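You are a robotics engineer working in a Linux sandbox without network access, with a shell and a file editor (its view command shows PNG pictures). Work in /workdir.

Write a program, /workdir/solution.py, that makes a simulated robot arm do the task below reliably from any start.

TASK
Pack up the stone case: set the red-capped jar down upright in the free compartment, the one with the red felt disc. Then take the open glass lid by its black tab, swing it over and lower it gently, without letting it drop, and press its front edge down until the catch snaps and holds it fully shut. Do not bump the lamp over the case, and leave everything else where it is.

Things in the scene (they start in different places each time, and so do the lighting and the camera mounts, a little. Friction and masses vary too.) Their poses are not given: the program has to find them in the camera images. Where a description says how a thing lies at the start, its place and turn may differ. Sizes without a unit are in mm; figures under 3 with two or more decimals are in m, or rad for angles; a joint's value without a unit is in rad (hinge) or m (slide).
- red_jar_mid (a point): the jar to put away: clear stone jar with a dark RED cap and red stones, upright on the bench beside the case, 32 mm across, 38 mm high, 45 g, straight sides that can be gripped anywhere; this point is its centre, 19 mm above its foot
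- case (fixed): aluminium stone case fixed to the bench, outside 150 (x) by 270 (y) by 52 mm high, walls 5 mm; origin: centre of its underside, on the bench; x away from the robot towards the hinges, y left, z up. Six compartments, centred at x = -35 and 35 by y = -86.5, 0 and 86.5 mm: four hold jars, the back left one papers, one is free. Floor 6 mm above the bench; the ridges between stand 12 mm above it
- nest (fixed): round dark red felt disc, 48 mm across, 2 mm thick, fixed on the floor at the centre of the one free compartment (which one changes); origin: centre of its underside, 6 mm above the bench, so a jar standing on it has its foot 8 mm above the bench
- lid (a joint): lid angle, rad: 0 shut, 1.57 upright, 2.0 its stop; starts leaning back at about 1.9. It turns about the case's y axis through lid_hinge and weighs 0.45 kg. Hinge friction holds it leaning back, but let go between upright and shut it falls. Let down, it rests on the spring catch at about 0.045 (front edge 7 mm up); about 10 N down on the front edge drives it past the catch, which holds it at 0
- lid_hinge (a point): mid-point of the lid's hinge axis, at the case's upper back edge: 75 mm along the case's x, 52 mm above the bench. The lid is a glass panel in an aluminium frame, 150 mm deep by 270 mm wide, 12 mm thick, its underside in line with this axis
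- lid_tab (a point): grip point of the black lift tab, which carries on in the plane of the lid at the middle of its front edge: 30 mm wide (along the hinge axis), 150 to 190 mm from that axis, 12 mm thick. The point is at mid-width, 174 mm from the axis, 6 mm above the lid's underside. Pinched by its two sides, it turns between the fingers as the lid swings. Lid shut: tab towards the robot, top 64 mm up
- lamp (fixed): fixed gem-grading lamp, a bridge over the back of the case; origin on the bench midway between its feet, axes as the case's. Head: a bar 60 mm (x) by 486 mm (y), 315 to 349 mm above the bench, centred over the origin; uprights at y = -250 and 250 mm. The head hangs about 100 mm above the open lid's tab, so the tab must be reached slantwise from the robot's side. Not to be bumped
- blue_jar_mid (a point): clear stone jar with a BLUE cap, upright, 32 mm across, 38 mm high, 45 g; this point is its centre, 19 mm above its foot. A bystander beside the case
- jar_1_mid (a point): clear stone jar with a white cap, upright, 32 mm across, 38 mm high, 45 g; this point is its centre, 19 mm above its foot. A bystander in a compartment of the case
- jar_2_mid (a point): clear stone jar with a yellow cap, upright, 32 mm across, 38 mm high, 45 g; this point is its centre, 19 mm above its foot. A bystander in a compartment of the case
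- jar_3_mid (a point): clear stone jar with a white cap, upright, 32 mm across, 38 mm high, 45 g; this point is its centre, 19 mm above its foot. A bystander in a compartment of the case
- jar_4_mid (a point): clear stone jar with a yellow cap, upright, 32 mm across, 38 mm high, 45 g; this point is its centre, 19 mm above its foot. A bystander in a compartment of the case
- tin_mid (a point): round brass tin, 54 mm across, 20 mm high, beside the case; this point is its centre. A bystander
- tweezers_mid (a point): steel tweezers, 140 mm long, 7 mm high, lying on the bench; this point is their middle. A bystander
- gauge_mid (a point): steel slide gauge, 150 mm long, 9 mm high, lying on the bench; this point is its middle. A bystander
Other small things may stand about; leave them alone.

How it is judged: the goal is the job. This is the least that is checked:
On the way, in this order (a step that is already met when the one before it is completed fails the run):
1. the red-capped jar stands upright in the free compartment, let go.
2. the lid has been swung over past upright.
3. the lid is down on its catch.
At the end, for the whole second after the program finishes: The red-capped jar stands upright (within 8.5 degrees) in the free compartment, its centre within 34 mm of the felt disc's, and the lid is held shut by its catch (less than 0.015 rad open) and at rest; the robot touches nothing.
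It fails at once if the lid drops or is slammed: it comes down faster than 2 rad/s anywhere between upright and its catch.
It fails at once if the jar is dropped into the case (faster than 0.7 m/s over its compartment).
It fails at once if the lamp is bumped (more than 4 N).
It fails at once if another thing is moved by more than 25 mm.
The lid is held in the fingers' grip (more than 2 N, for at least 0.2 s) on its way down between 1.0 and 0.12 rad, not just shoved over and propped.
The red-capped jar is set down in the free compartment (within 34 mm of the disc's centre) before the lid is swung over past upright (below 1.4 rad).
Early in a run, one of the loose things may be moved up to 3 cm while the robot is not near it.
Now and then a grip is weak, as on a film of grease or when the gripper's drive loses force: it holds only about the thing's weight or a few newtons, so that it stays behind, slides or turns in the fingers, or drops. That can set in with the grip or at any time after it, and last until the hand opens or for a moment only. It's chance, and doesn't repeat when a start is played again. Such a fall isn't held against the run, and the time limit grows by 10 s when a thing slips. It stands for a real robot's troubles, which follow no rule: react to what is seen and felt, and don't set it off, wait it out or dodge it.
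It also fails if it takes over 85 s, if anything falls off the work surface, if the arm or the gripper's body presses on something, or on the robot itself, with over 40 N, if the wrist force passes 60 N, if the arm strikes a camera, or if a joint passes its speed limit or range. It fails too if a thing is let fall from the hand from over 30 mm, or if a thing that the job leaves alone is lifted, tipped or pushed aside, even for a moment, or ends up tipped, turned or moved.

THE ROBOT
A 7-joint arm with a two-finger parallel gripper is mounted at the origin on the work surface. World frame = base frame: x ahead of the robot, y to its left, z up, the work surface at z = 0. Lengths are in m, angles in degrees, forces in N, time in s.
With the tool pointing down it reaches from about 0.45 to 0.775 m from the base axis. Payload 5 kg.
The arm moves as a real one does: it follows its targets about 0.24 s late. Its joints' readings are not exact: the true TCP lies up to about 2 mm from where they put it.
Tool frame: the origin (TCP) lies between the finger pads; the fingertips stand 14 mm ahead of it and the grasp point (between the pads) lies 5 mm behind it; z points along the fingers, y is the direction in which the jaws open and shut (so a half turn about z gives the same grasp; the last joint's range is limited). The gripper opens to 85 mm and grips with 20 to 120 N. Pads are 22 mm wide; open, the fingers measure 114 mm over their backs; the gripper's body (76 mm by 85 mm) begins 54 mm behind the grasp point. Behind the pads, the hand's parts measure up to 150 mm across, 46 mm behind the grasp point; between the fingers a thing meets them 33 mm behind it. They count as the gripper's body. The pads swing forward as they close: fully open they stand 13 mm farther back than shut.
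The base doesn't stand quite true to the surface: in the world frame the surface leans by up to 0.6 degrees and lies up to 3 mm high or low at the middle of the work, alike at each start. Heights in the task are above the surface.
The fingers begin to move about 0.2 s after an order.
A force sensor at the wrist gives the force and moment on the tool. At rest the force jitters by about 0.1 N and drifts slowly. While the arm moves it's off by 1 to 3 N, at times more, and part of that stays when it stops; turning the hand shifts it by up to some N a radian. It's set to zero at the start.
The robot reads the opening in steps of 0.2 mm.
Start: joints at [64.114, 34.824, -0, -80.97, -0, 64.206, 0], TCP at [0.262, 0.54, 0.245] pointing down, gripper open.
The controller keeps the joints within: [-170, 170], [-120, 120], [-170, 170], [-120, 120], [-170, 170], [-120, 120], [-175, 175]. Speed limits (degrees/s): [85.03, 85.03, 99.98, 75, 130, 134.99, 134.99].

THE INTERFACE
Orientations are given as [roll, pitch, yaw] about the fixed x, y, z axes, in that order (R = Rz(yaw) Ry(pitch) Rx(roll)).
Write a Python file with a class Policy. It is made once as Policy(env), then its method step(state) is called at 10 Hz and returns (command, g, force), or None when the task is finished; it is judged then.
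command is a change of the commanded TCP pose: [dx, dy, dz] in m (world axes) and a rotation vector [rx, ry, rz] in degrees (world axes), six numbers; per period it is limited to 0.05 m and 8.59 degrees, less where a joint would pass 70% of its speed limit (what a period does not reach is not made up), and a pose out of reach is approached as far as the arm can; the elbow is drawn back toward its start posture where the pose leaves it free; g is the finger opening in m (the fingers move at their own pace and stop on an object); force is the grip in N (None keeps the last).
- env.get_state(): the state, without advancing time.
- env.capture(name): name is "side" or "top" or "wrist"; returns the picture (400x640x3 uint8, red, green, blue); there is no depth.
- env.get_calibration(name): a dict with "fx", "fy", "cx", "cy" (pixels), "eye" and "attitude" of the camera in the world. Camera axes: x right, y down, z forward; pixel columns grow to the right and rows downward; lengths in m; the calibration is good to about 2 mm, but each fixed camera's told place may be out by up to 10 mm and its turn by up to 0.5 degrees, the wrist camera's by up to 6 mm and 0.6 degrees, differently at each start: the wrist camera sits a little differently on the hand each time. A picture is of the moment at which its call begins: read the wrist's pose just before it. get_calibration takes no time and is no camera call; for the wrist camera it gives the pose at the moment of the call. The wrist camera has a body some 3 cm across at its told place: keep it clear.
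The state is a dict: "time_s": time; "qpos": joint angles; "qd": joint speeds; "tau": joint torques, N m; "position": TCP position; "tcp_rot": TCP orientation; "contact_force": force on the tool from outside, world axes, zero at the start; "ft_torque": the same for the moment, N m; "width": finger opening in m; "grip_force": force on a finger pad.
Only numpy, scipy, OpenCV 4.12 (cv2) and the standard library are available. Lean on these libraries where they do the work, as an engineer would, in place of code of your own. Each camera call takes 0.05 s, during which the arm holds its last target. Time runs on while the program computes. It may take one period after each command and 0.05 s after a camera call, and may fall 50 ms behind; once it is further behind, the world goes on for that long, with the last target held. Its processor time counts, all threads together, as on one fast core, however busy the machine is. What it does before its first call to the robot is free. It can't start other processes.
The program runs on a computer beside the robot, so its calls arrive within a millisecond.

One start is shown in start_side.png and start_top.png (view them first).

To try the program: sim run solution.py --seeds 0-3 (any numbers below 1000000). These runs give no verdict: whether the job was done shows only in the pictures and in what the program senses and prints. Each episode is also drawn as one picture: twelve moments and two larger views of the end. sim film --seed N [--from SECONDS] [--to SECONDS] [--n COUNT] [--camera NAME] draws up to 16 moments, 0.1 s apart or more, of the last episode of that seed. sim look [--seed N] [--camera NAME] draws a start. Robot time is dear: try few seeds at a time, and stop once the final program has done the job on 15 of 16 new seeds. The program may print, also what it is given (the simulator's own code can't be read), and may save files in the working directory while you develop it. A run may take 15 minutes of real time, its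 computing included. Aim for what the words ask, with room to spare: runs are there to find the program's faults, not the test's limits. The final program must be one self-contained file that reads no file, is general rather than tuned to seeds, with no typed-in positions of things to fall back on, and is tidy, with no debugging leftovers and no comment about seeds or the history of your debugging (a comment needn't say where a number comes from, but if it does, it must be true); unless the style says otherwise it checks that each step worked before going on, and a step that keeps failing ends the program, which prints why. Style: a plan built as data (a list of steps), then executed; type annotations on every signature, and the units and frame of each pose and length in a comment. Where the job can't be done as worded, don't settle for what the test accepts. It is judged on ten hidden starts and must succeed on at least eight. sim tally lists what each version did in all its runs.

View /workdir/start_side.png

View /workdir/start_top.png

```bash
cd /workdir; ls -la; sim --help; sim run --help; sim look --help; sim film --help; nproc; python3 -V
```

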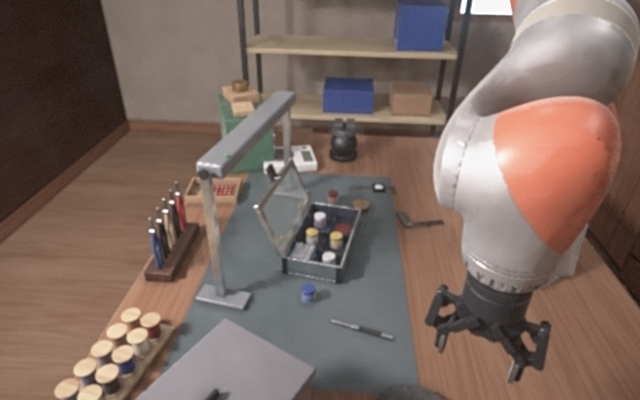

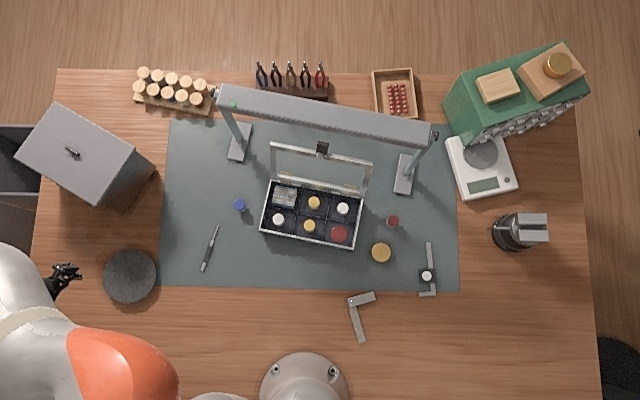

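```text
total 692
drwxr-xr-x  3 agent agent   4096 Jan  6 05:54 .
drwxr-xr-x 23 root  root    4096 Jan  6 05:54 ..
drwxr-xr-x  2 agent agent   4096 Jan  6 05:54 pics
-rw-r--r--  1 agent agent 331806 Jan  1  1970 start_side.png
-rw-r--r--  1 agent agent 358311 Jan  1  1970 start_top.png
usage: sim [-h] {run,look,film,tally} ...

positional arguments:
  {run,look,film,tally}

options:
  -h, --help            show this help message and exit
usage: sim run [-h] [--seeds SEEDS] [--film] program

positional arguments:
  program

options:
  -h, --help     show this help message and exit
  --seeds SEEDS
  --film
usage: sim look [-h] [--seed SEED] [--camera CAMERA]

options:
  -h, --help       show this help message and exit
  --seed SEED
  --camera CAMERA
usage: sim film [-h] [--seed SEED] [--from START] [--to STOP] [--n N]
                [--camera CAMERA]

options:
  -h, --help       show this help message and exit
  --seed SEED
  --from START
  --to STOP
  --n N
  --camera CAMERA
4
Python 3.13.15
```

```bash
cd /workdir; for s in 0 1 2 3 4 5; do sim look --seed $s --camera top; done; sim look --seed 0 --camera wrist; ls pics; python3 -c "import cv2, scipy, numpy; print(cv2.__version__, scipy.__version__)"; sim tally
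```

```text
picture: /workdir/pics/look_1.png
picture: /workdir/pics/look_2.png
picture: /workdir/pics/look_3.png
picture: /workdir/pics/look_4.png
picture: /workdir/pics/look_5.png
picture: /workdir/pics/look_6.png
picture: /workdir/pics/look_7.png
look_1.png
look_2.png
look_3.png
look_4.png
look_5.png
look_6.png
look_7.png
4.12.0 1.16.1
no runs yet
```

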